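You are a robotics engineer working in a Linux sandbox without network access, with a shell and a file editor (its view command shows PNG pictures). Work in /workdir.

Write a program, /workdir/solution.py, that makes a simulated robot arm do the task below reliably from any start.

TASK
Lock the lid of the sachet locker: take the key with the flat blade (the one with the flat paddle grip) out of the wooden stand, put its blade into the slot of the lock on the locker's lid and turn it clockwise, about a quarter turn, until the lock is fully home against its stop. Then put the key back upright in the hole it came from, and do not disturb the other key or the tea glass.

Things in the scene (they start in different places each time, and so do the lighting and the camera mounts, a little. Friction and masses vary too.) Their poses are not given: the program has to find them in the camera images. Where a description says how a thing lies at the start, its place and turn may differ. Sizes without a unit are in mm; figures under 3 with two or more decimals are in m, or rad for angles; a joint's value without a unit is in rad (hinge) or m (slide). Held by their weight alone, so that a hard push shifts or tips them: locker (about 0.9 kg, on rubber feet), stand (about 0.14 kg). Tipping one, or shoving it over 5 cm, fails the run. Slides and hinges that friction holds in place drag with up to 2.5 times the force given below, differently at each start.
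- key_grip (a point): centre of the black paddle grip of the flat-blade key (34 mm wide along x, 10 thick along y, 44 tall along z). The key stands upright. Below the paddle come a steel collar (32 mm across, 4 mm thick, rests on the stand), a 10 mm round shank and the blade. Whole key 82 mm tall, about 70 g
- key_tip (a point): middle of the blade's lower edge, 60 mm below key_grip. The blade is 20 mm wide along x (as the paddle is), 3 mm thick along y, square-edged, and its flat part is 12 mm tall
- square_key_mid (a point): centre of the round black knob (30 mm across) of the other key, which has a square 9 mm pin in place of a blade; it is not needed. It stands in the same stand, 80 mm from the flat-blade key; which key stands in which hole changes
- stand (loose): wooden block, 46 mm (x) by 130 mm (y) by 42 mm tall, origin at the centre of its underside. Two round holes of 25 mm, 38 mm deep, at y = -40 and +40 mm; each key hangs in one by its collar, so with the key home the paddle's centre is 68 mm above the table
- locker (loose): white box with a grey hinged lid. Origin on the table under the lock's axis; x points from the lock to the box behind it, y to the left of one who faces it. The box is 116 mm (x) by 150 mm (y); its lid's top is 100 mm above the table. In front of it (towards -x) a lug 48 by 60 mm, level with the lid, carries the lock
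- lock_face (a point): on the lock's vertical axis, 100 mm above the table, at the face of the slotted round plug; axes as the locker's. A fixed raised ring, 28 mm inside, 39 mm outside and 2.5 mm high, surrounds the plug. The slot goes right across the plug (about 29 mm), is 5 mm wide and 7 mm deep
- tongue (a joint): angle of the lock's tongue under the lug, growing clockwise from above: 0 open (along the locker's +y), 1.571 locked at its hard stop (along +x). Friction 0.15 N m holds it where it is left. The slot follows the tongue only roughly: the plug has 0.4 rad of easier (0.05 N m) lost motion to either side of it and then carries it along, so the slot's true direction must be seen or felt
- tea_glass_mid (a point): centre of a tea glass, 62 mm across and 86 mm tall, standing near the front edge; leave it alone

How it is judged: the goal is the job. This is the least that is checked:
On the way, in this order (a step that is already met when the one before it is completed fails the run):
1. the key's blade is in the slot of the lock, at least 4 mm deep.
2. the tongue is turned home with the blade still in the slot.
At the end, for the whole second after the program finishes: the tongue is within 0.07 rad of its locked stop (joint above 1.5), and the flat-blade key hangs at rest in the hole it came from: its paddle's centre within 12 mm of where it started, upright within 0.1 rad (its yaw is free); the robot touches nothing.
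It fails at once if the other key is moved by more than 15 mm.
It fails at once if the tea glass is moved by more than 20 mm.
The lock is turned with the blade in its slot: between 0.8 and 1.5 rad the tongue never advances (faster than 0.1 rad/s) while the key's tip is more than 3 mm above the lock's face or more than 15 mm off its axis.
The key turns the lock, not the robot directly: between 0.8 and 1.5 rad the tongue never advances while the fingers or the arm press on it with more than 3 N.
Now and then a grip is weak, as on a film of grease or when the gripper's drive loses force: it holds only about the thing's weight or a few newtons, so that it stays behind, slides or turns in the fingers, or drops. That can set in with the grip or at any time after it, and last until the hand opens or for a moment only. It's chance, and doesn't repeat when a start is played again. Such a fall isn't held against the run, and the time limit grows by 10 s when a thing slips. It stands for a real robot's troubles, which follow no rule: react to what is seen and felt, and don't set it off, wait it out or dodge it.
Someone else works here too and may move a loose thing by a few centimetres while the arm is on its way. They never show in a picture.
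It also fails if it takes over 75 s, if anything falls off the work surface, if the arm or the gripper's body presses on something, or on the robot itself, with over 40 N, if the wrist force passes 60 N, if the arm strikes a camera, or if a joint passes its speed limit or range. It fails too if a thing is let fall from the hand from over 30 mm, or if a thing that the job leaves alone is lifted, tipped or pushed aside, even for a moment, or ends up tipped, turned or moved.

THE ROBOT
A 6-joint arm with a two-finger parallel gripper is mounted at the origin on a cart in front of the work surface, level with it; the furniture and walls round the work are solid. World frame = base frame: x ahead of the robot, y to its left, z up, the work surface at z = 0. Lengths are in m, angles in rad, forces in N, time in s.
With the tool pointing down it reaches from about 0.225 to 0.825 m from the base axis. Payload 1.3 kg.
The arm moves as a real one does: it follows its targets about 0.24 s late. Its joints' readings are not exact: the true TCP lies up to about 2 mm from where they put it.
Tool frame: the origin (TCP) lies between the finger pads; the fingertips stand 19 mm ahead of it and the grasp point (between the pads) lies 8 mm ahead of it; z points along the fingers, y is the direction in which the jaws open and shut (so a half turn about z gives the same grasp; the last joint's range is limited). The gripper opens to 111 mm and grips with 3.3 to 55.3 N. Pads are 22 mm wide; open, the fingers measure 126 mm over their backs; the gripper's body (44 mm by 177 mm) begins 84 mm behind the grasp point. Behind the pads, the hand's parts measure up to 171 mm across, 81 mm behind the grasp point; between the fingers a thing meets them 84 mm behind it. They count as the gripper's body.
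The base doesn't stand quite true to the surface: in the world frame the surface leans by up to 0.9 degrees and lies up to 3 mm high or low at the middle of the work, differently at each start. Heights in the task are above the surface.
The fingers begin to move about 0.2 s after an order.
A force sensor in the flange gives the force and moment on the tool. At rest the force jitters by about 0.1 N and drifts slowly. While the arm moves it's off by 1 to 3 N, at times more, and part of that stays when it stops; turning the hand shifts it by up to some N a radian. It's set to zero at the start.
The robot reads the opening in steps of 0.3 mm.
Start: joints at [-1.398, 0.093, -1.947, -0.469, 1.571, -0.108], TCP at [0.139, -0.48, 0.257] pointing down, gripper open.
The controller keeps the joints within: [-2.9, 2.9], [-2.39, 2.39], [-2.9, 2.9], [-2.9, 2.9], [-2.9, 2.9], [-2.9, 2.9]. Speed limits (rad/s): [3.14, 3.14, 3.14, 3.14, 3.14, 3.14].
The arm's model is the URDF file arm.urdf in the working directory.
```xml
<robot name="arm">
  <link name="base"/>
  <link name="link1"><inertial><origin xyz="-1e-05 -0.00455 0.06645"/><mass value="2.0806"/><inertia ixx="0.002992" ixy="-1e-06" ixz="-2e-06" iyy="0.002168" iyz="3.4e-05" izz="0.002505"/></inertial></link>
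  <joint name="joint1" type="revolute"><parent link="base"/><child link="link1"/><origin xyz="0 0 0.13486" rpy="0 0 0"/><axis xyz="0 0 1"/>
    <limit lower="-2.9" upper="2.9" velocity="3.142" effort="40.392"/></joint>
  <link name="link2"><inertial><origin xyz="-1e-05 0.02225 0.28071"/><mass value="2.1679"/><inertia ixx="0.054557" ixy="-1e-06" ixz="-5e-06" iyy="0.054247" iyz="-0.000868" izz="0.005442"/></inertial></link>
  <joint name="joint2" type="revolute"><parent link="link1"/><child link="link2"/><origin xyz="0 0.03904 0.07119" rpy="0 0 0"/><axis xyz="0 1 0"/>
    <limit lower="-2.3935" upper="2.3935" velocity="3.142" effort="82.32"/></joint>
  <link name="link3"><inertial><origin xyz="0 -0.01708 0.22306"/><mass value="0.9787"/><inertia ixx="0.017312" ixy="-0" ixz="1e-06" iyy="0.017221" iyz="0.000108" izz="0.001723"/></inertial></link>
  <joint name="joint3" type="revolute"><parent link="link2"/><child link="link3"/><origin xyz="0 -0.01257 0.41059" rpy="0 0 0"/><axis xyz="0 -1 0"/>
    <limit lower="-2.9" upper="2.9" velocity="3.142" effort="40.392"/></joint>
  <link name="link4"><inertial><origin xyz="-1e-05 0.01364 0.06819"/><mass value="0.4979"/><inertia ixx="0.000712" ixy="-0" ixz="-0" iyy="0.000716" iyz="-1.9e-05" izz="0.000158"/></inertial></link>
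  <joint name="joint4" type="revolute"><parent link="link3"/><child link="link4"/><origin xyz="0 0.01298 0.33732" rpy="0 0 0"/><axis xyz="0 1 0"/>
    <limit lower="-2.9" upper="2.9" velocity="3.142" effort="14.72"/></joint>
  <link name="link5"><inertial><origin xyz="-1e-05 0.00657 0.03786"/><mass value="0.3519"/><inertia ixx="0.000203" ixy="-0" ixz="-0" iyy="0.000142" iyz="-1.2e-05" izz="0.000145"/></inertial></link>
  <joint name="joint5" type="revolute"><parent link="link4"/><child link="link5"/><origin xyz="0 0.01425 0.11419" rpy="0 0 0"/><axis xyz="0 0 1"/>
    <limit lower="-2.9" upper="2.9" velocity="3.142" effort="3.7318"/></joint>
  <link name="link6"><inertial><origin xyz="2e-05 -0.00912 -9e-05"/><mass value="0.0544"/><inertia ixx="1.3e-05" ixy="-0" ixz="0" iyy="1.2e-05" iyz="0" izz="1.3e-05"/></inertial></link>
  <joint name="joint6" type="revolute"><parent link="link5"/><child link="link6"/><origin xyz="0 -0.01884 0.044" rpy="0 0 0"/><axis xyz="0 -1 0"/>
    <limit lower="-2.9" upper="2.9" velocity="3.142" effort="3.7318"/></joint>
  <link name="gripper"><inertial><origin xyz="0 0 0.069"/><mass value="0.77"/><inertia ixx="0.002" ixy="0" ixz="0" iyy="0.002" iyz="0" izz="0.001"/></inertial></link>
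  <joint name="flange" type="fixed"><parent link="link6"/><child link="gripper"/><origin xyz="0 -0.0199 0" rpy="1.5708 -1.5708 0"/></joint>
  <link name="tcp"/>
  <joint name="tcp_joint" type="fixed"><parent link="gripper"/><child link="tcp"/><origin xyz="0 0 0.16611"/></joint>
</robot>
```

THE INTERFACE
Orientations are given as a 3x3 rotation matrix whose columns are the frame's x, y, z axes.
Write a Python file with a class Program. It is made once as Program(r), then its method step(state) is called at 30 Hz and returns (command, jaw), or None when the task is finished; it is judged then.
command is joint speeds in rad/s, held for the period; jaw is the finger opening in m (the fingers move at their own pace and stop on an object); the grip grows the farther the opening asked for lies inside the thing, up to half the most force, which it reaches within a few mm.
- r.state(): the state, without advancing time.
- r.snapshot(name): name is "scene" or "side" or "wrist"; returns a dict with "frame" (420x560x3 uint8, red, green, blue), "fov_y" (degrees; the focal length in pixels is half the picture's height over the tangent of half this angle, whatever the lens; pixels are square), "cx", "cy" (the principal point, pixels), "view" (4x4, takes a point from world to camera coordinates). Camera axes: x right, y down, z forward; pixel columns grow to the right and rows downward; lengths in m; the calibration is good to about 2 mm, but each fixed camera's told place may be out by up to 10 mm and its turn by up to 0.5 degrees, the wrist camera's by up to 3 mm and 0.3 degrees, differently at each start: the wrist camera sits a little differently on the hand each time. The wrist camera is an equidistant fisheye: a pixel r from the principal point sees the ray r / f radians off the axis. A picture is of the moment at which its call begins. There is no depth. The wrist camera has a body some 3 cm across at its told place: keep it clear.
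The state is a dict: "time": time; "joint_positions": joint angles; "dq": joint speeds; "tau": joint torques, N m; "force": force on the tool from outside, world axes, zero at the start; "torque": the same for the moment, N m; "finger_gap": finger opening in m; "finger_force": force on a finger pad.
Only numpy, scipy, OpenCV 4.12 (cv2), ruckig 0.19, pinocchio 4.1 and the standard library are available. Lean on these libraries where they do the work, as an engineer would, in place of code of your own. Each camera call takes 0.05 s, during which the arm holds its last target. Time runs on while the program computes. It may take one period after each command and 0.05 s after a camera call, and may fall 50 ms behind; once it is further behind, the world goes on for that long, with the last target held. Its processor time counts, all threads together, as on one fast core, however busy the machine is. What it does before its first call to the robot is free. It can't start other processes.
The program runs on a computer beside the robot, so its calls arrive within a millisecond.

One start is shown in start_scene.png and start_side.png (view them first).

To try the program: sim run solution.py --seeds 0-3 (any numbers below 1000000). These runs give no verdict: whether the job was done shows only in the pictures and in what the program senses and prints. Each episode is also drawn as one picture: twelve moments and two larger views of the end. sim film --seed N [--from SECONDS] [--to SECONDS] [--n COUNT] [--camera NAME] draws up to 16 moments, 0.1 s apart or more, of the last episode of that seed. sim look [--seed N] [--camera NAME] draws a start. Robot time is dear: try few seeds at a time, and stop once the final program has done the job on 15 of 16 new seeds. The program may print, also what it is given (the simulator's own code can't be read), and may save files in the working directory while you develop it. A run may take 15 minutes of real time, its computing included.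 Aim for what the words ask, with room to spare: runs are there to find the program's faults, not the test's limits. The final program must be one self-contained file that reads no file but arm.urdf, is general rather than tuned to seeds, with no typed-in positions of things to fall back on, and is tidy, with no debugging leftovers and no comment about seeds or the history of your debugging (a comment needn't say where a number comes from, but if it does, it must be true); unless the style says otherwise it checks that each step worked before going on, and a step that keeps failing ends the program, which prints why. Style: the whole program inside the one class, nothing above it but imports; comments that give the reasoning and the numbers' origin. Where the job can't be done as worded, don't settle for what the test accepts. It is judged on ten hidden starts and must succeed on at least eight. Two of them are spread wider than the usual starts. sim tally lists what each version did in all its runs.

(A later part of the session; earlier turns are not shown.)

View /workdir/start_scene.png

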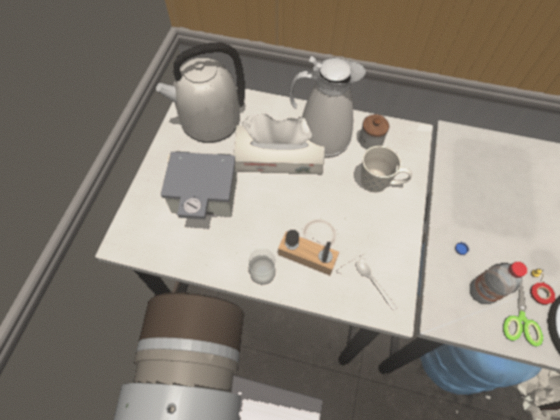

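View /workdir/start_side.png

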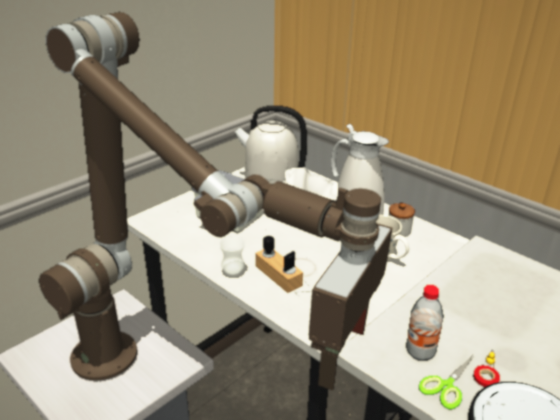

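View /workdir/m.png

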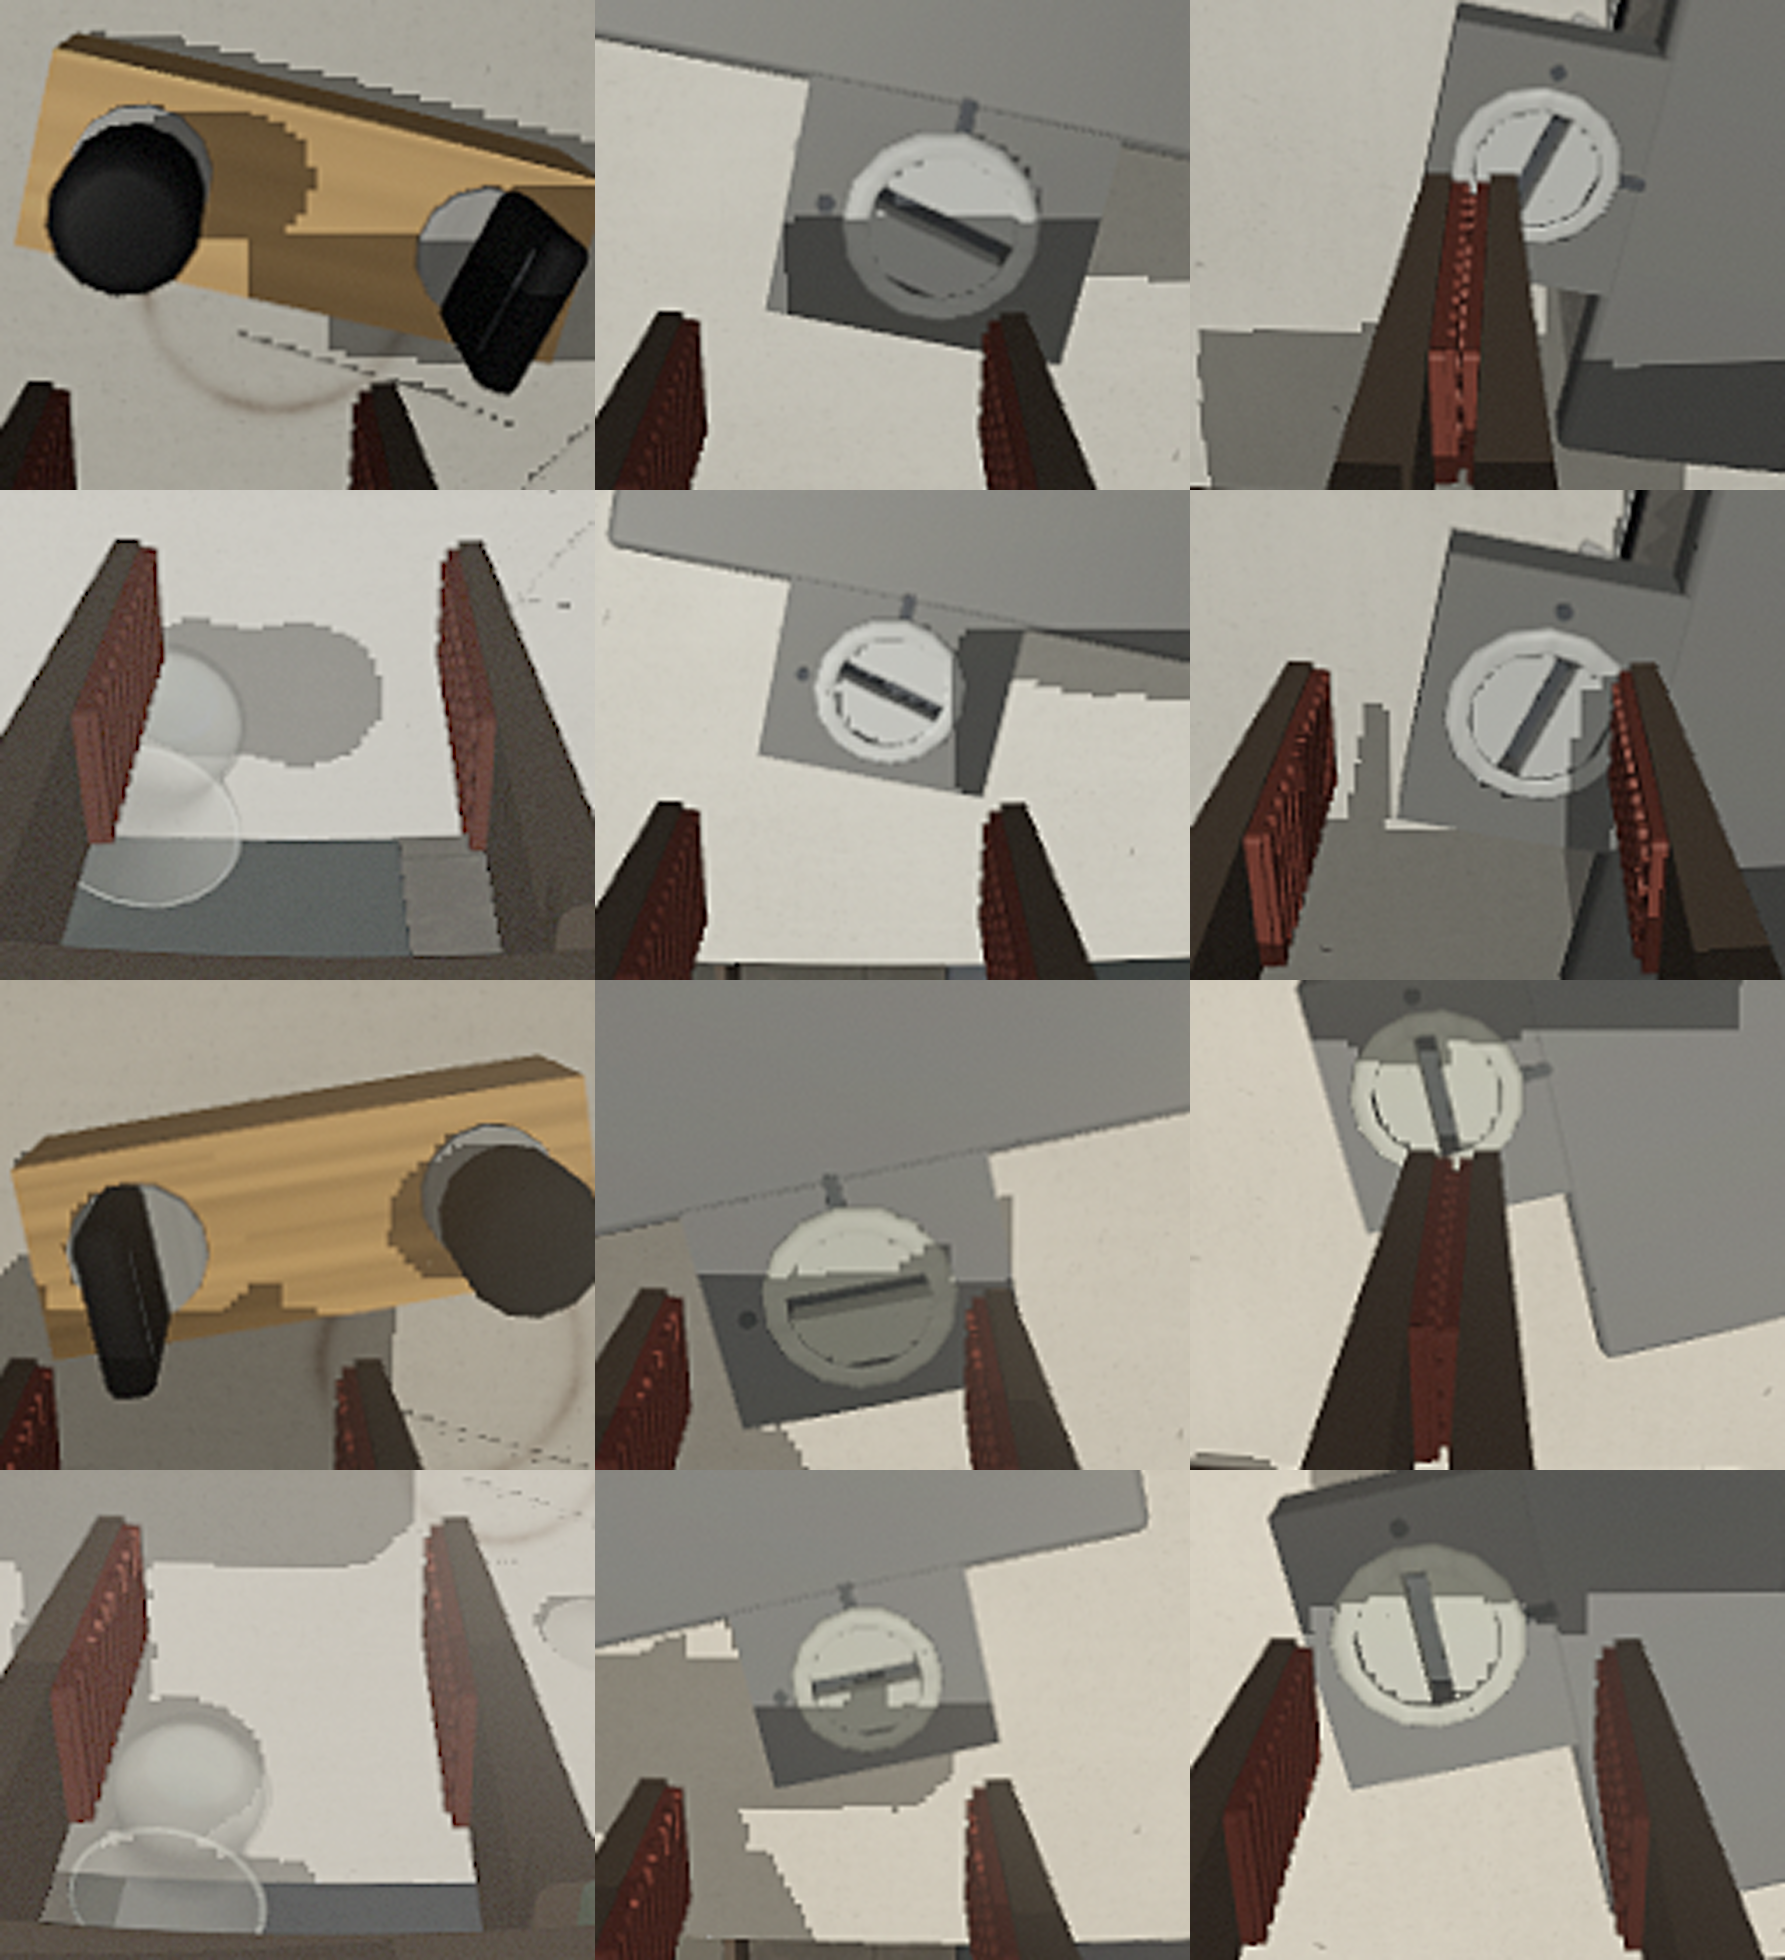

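```bash
cd /workdir; cat > u.py <<'E'
import cv2,numpy as np,pickle,glob
np.set_printoptions(precision=4,suppress=True,linewidth=200)
def proj(p,P):
    C=P@p['view'][:3,:3].T+p['view'][:3,3];f=210/np.tan(np.radians(p['fov_y']/2))
    if p['name']=='wrist':
        r=np.hypot(C[...,0],C[...,1])+1e-12;k=np.arctan2(r,C[...,2])/r
    else:k=1/C[...,2]
    return np.stack([p['cx']+f*k*C[...,0],p['cy']+f*k*C[...,1]],-1)
E
cat > a.py <<'E'
from u import *
from scipy.optimize import least_squares
ims=[]
for k,f in enumerate(sorted(glob.glob('d/p1_*'))):
  P,L=pickle.load(open(f,'rb'))
  for i in (5,6,7):
    p=P[i];X,Y=np.meshgrid(.455+np.arange(.2,-.1,-.0005),.255+np.arange(.15,-.15,-.0005),indexing='ij')
    uv=proj(p,np.stack([X,Y,X*0+.1],-1)).astype('f4');ims.append(cv2.remap(p['frame'][...,::-1].copy(),uv[...,0],uv[...,1],1))
cv2.imwrite('m.png',np.vstack([np.hstack(ims[:3]),np.hstack(ims[3:])]))
t=np.array([s['time'] for s,q in L]);Q=np.array([s['joint_positions'] for s,q in L]);C=np.array([q for s,q in L])
tt=np.arange(0,t[-1],.002)
from scipy.signal import lfilter
for j in (0,1,2,3,5):
  def res(x):
    c=np.interp(tt-x[0],t,C[:,j])-C[0,j]
    for T in x[1:3]:
      a=np.exp(-.002/abs(T));c=lfilter([1-a],[1,-a],c)
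    return (np.interp(t,tt,c)+C[0,j]+x[3]-Q[:,j])[15:]
  r=least_squares(res,[.05,.1,.03,0]);print(j,r.x,r.fun.std())
print(np.diff(t)[:5],np.diff(t).max())
E
python3 a.py
```

View /workdir/m.png

```text
0 [0.0987 0.1209 0.0175 0.0043] 0.0010969089216034227
1 [ 0.1031  0.1531  0.0002 -0.0112] 0.0020144750892944698
2 [0.1075 0.1826 0.0002 0.0006] 0.003265183980803908
3 [ 0.0401  0.1345 -0.0666 -0.0101] 0.001261158505164428
5 [ 0.0418  0.0946  0.0946 -0.0002] 0.0011329033759673965
[0.0833 0.0334 0.0333 0.0333 0.0334] 0.18330000000000002
```

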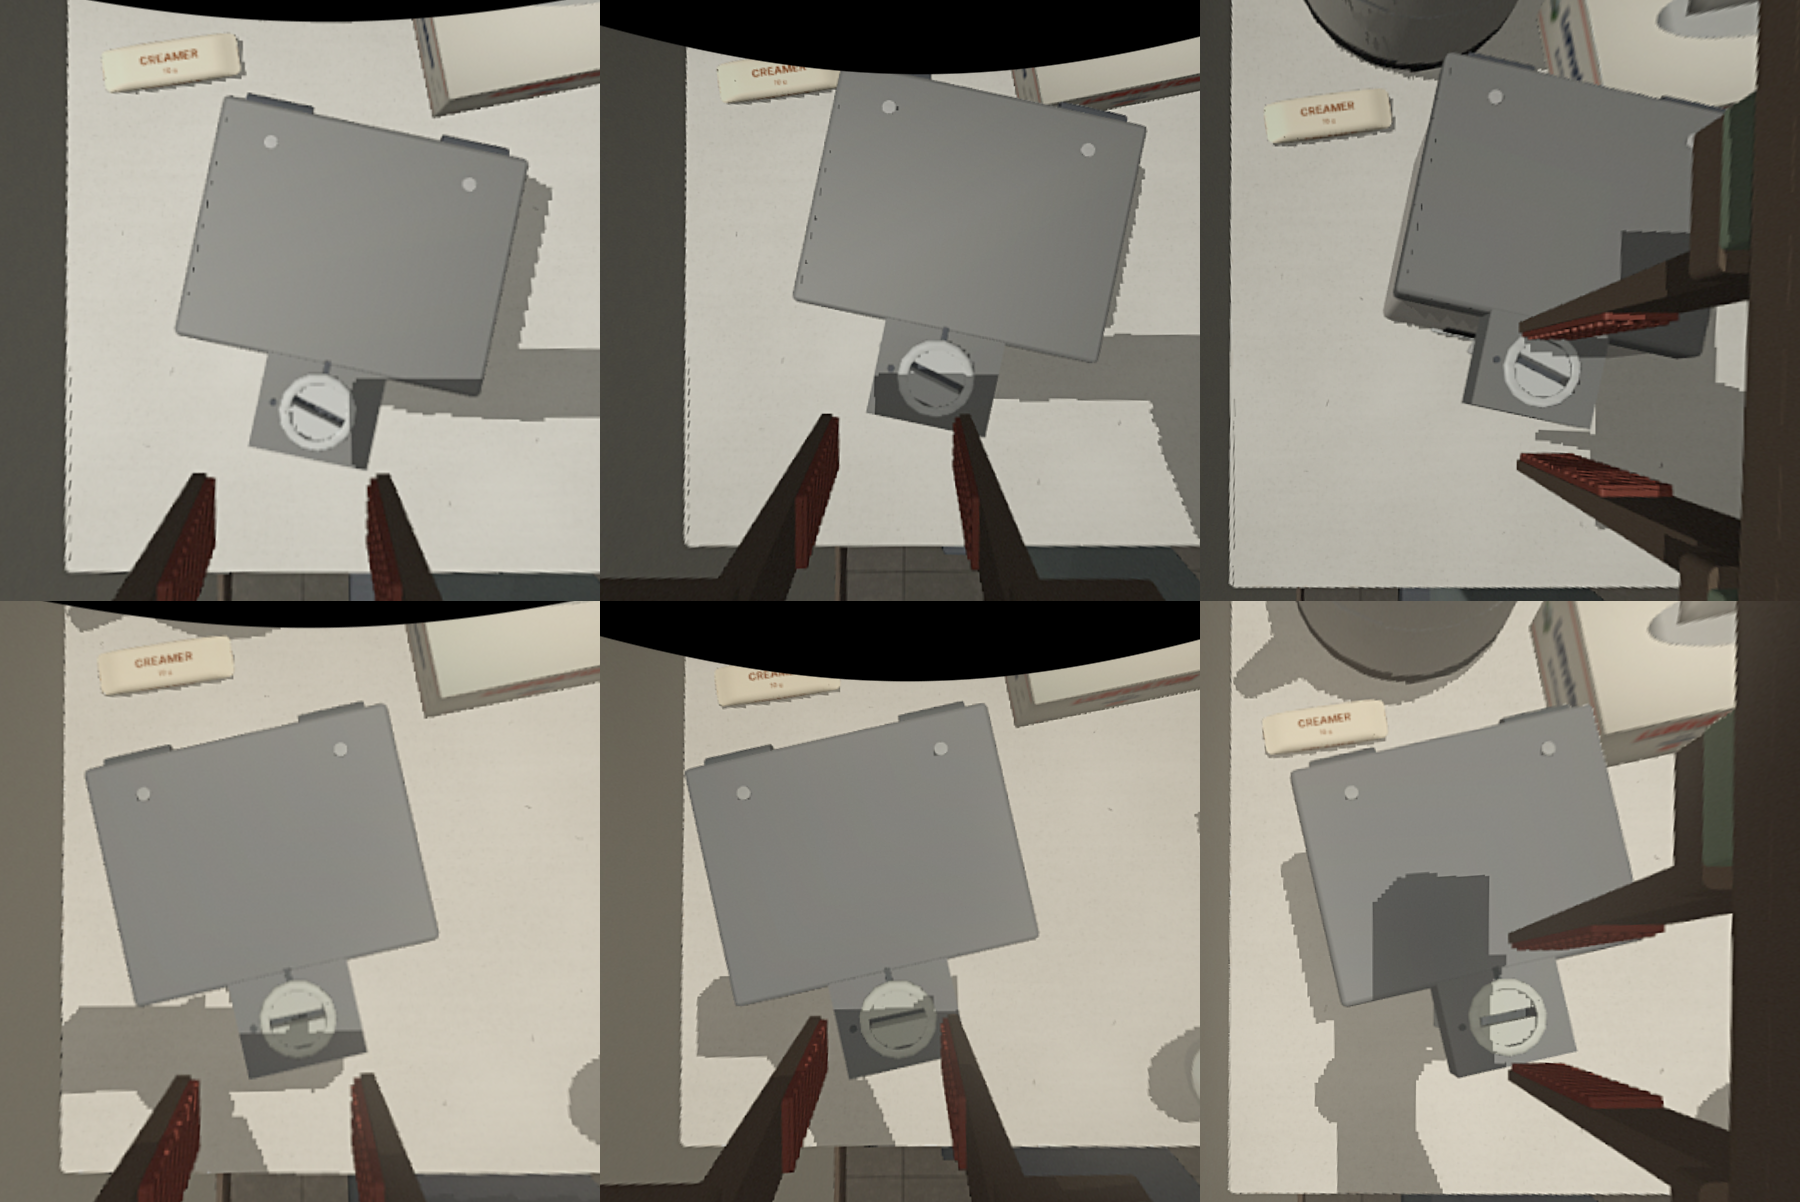

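```bash
cd /workdir; cat > a.py <<'E'
from u import *
def pads(p):
    f=p['frame'].astype('f4');red=(f[...,0]>1.7*f[...,1]+2)&(f[...,0]>1.7*f[...,2]+2)
    red=cv2.morphologyEx(red.astype('u1'),cv2.MORPH_CLOSE,np.ones((3,3)))
    n,l,s,c=cv2.connectedComponentsWithStats(red)
    return red,[(s[i],c[i]) for i in range(1,n) if s[i,4]>150]
ims=[]
for k,f in enumerate(sorted(glob.glob('d/p1_*'))):
  P,L=pickle.load(open(f,'rb'))
  for p in P:
    if p['name']=='wrist':
        r,x=pads(p);print(p['st']['finger_gap'],x)
  ims.append(r)
  for i in (1,5):
    p=P[i]
  print(P[1]['frame'][300,200:232])
E
python3 a.py | cut -c1-250 | grep -v '^ \[' ; sim look --seed 2 --camera wrist; sim look --seed 5 --camera wrist;python3 -c "
import cv2,numpy as np
cv2.imwrite('m.png',np.vstack([cv2.resize(cv2.imread(f'pics/look_{i}.png')[230:350,100:440],None,fx=4,fy=4,interpolation=0) for i in (9,10,11)]))"
```

View /workdir/m.png

```text
0.045087 [(array([542, 240,  18,  42, 372], dtype=int32), array([552.2097, 259.164 ])), (array([ 206,  252,   26,   84, 1214], dtype=int32), array([218.4185, 294.1713])), (array([310, 252,  17,  86, 831], dtype=int32), array([317.722 , 295.5475]))]
0.045087 [(array([ 205,  252,   27,   85, 1212], dtype=int32), array([218.3325, 294.2112])), (array([310, 252,  17,  86, 836], dtype=int32), array([317.762 , 295.4821]))]
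0.045087 [(array([ 206,  252,   26,   84, 1198], dtype=int32), array([218.4416, 294.4174])), (array([310, 253,  16,  85, 822], dtype=int32), array([317.646 , 295.7384]))]
0.045087 [(array([ 206,  252,   26,   84, 1202], dtype=int32), array([218.4035, 294.2379])), (array([310, 252,  17,  86, 831], dtype=int32), array([317.7136, 295.3117]))]
0.045087 [(array([ 205,  252,   27,   85, 1229], dtype=int32), array([218.2848, 294.1595])), (array([310, 252,  17,  86, 850], dtype=int32), array([317.6624, 295.2059]))]
0.000339 [(array([ 258,  252,   18,   86, 1048], dtype=int32), array([266.0725, 294.9647]))]
[[ 28  23  19]
0.045087 [(array([ 200,  251,   27,   85, 1293], dtype=int32), array([213.0657, 293.3163])), (array([309, 303,  11,  34, 161], dtype=int32), array([314.8012, 322.9317]))]
0.045087 [(array([ 200,  251,   27,   85, 1295], dtype=int32), array([213.0803, 293.2826])), (array([309, 303,  11,  34, 172], dtype=int32), array([314.8895, 322.8895]))]
0.045087 [(array([ 200,  251,   27,   85, 1286], dtype=int32), array([213.1283, 293.3942])), (array([309, 304,  11,  33, 220], dtype=int32), array([315.0455, 321.1636]))]
0.045087 [(array([ 200,  251,   27,   85, 1285], dtype=int32), array([213.1401, 293.3206])), (array([309, 303,  11,  34, 161], dtype=int32), array([314.764 , 323.9627]))]
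0.045087 [(array([ 200,  251,   27,   85, 1248], dtype=int32), array([212.9479, 293.8638]))]
0.000339 [(array([253, 278,  15,  60, 650], dtype=int32), array([259.1415, 307.2431]))]
[[ 60  27  23]
picture: /workdir/pics/look_10.png
picture: /workdir/pics/look_11.png
```

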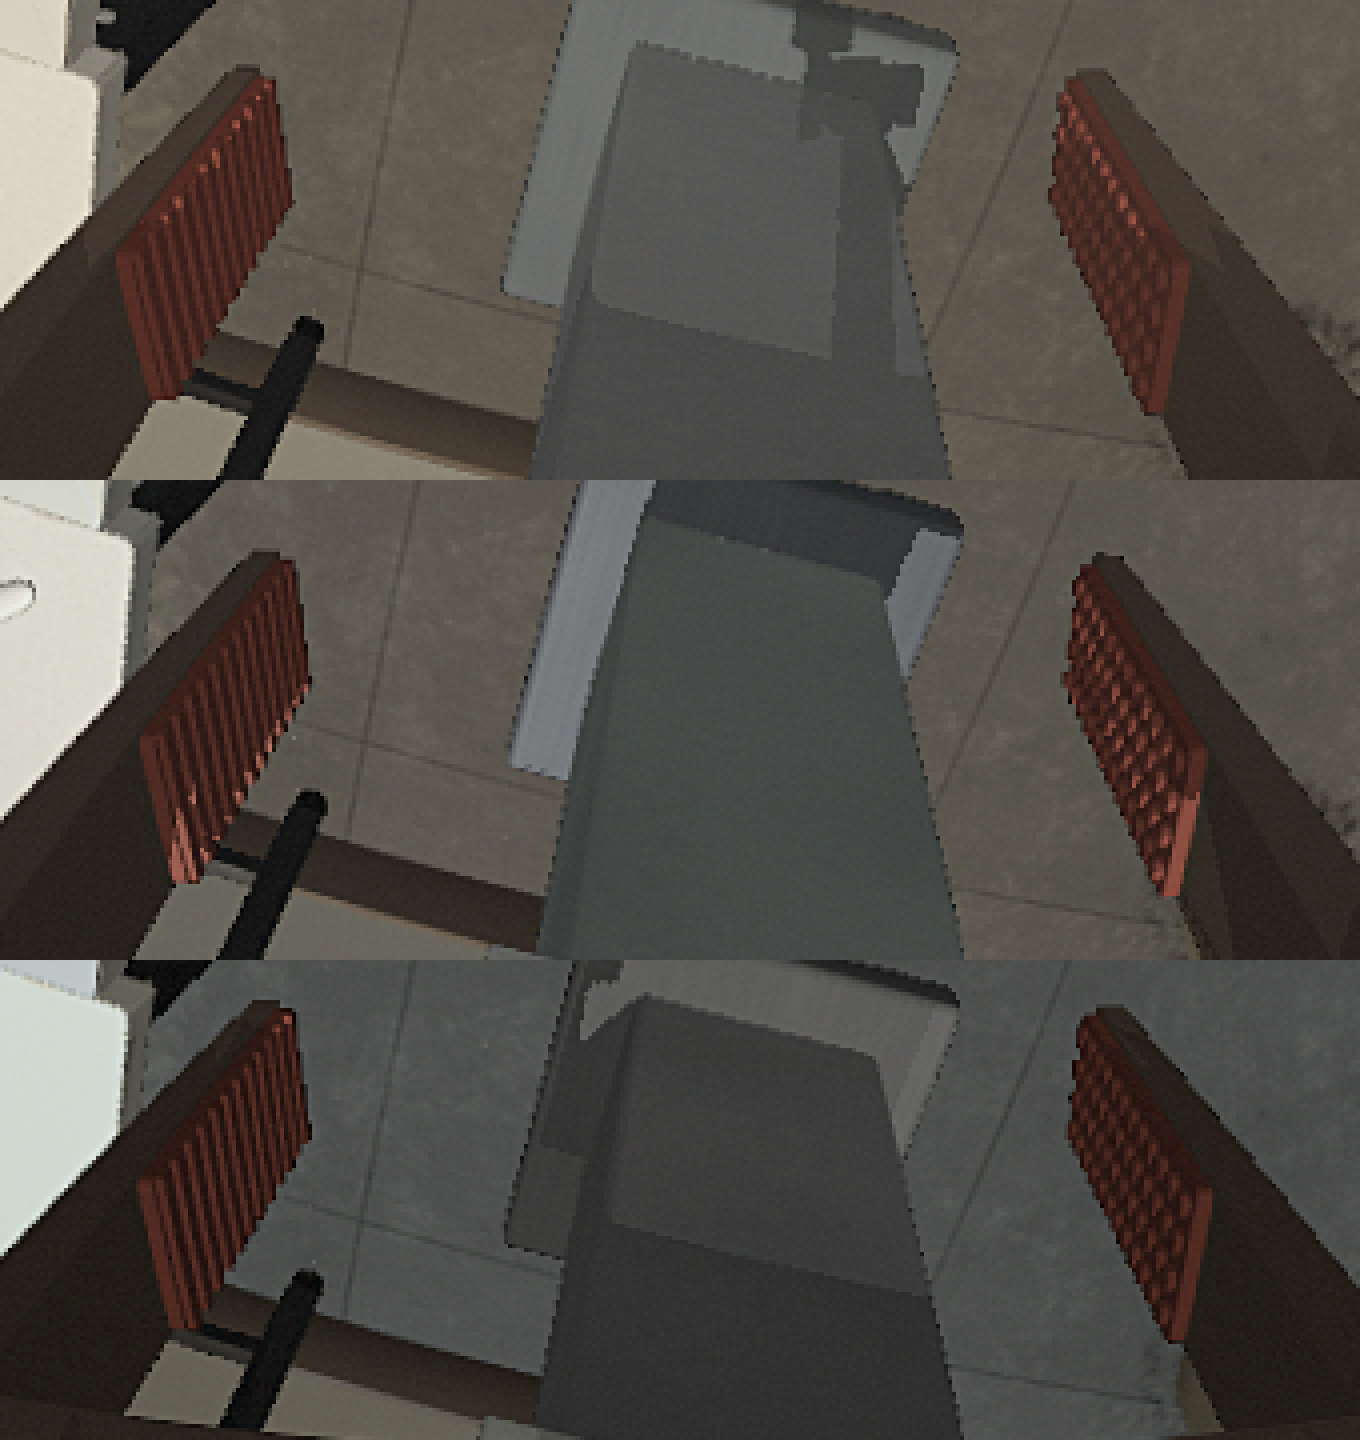

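```bash
cd /workdir; cat > vis.py <<'E'
import itertools
import cv2
import numpy as np
import pinocchio as pin
from scipy.ndimage import map_coordinates
from scipy.optimize import least_squares
class V:
    @staticmethod
    def frame(x, y, z, yaw=0.0, pitch=0.0):
        T = np.eye(4)
        T[:3, :3] = pin.rpy.rpyToMatrix(0.0, pitch, yaw)
        T[:3, 3] = x, y, z
        return T
    @staticmethod
    def apply(T, points):
        return points @ T[:3, :3].T + T[:3, 3]
    @staticmethod
    def box(xs, ys, zs):
        return np.array(list(itertools.product(xs, ys, zs)), float)
    @staticmethod
    def cylinder(radius, zs, x=0.0, y=0.0, n=32):
        a = np.arange(n) * 2 * np.pi / n
        return np.vstack([np.c_[x + radius * np.cos(a), y + radius * np.sin(a), np.full(n, z)] for z in zs])
    def project(self, pic, points):
        c = self.apply(pic["view"], points)
        if pic["fisheye"]:
            r = np.hypot(c[..., 0], c[..., 1]) + 1e-12
            scale = np.arctan2(r, c[..., 2]) / r
        else:
            scale = 1 / c[..., 2]
        return c[..., :2] * (pic["focal"] * scale)[..., None] + (pic["cx"], pic["cy"])
    def outline(self, pic, T, solid, spacing=0.0015):
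        c = self.apply(pic["view"] @ T, solid)
        hull = solid[cv2.convexHull(np.float32(c[:, :2] / c[:, 2:]), returnPoints=False)[:, 0]]
        points, along = [], []
        for a, b in zip(hull, np.roll(hull, -1, 0)):
            length = np.linalg.norm(b - a)
            n = max(1, int(length / spacing))
            points.append(a + (np.arange(n)[:, None] + 0.5) / n * (b - a))
            along.append(np.tile((b - a) / length, (n, 1)))
        return np.vstack(points), np.vstack(along)
    def fit(self, pic, parts, place, start, scale, reaches=(6, 3, 2), hidden=None):
        x = start = np.array(start, float)
        for reach in reaches:
            T = place(x)
            offsets = np.arange(-reach - 1, reach + 1.01, 0.25)
            found, shares = [], []
            for solid, field, contrast, spacing in parts:
                points, along = self.outline(pic, T, solid, spacing)
                uv = self.project(pic, self.apply(T, points))
                t = self.project(pic, self.apply(T, points + 1e-4 * along)) - uv
                normal = t[:, ::-1] * (1, -1) / np.linalg.norm(t, axis=1)[:, None]
                probe = uv[:, None] + offsets[:, None] * normal[:, None]
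                profile = map_coordinates(field, (probe[..., 1], probe[..., 0]), order=1, cval=np.nan)
                fall = profile[:, :-8] - profile[:, 8:]
                seen = np.isfinite(fall).all(1)
                fall = np.nan_to_num(fall)
                best = fall.max(1, keepdims=True)
                near = np.abs(np.arange(fall.shape[1]) - fall.argmax(1)[:, None]) <= 5
                weight = np.maximum(fall - 0.6 * best, 0) * near + 1e-12
                shift = weight @ offsets[4:-4] / weight.sum(1)
                good = seen & (best[:, 0] > contrast)
                found.append((points[good], normal[good], (uv + shift[:, None] * normal)[good]))
                shares.append((good & (np.abs(shift) < 1.2)).sum() / max(seen.sum(), 1))
            points, normal, edge = map(np.vstack, zip(*found))
            def misfit(x):
                gap = self.project(pic, self.apply(place(x), points)) - edge
                return np.r_[(gap * normal).sum(1), 0.3 * (x - start) / scale]
            x = least_squares(misfit, x, x_scale=scale, loss="cauchy", f_scale=0.25 * reach, max_nfev=8).x
        self.dbg=(edge,self.project(pic, self.apply(place(x), points)))
        return x, shares
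    def prep(self,pic):
        pic['fisheye']=pic['name']=='wrist';pic['focal']=210/np.tan(np.radians(pic['fov_y']/2))
        f=pic['frame'].astype('f4');r,g,b=f[...,0],f[...,1],f[...,2]
        pic['light']=np.log(f.max(2)+10)
        pic['red']=(r-g)/(r+g+10)
        pic['wood']=(r+g-2*b)/(r+g+2*b+40)
        return pic
E
cat > a.py <<'E'
from u import *
from vis import *
v=V()
P,L=pickle.load(open('d/p1_506256.pkl','rb'));p0=P[1]
view=p0['view']@p0['T']
def show(p,v,x0,y0,w,h,k=5):
    im=cv2.resize(p['frame'][y0:y0+h,x0:x0+w,::-1],None,fx=k,fy=k,interpolation=0)
    for e,c in zip(v.dbg,[(0,255,0),(255,0,255)]):
        for u in e: cv2.circle(im,tuple(np.round((u-(x0,y0)+.5)*k).astype(int).tolist()),1,c,-1)
    return im
ims=[]
for i in (9,10,11):
    p=v.prep(dict(p0,frame=cv2.imread(f'pics/look_{i}.png')[...,::-1],view=view));g=.1112/2
    parts=[(v.box((-.011,.011),(s*g,s*(g+.003)),(-.019,.019)),p['red'],.08,.001) for s in (1,-1)]
    x,sh=v.fit(p,parts,lambda x:v.frame(*x),[0,0,0],np.ones(3)*.003,(10,5,3,2));print(x,sh)
    ims.append(show(p,v,100,230,340,120))
    E=v.dbg[0]
    # free shape
    def res(y):
        out=[]
        for s in (1,-1):
            b=v.box((-y[3],y[3]),(s*(g+y[6]),s*(g+y[4])),(y[5],.019))+y[:3]
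            h=cv2.convexHull(v.project(p,v.outline(p,np.eye(4),b,.0003)[0]).astype('f4'))
            out.append([cv2.pointPolygonTest(h,tuple(map(float,e)),True) for e in E])
        return np.max(out,0)
    r=least_squares(lambda y:res(np.r_[y-1,0]),np.r_[x,.011,.003,-.019]+1,diff_step=1e-4,loss='cauchy',f_scale=.5);print((r.x-1)*1e3,np.median(abs(r.fun)))
cv2.imwrite('m.png',np.vstack(ims))
E
python3 a.py
```

View /workdir/m.png

```text
[-0.002  -0.0016 -0.004 ] [np.float64(0.47619047619047616), np.float64(0.5634920634920635)]
[ -0.076   -1.4237  -4.2458  10.9335   1.4603 -22.6515] 0.11388026824205484
[-0.0029  0.0007 -0.0029] [np.float64(0.47619047619047616), np.float64(0.5476190476190477)]
[ -0.2132   1.0021  -3.1532  11.7334   0.1667 -27.0276] 0.10846186481926565
[ 0.0014  0.001  -0.0021] [np.float64(0.46825396825396826), np.float64(0.5714285714285714)]
[  3.9368   1.253   -2.3713  11.5825   0.2658 -26.4155] 0.13608217336636008
```

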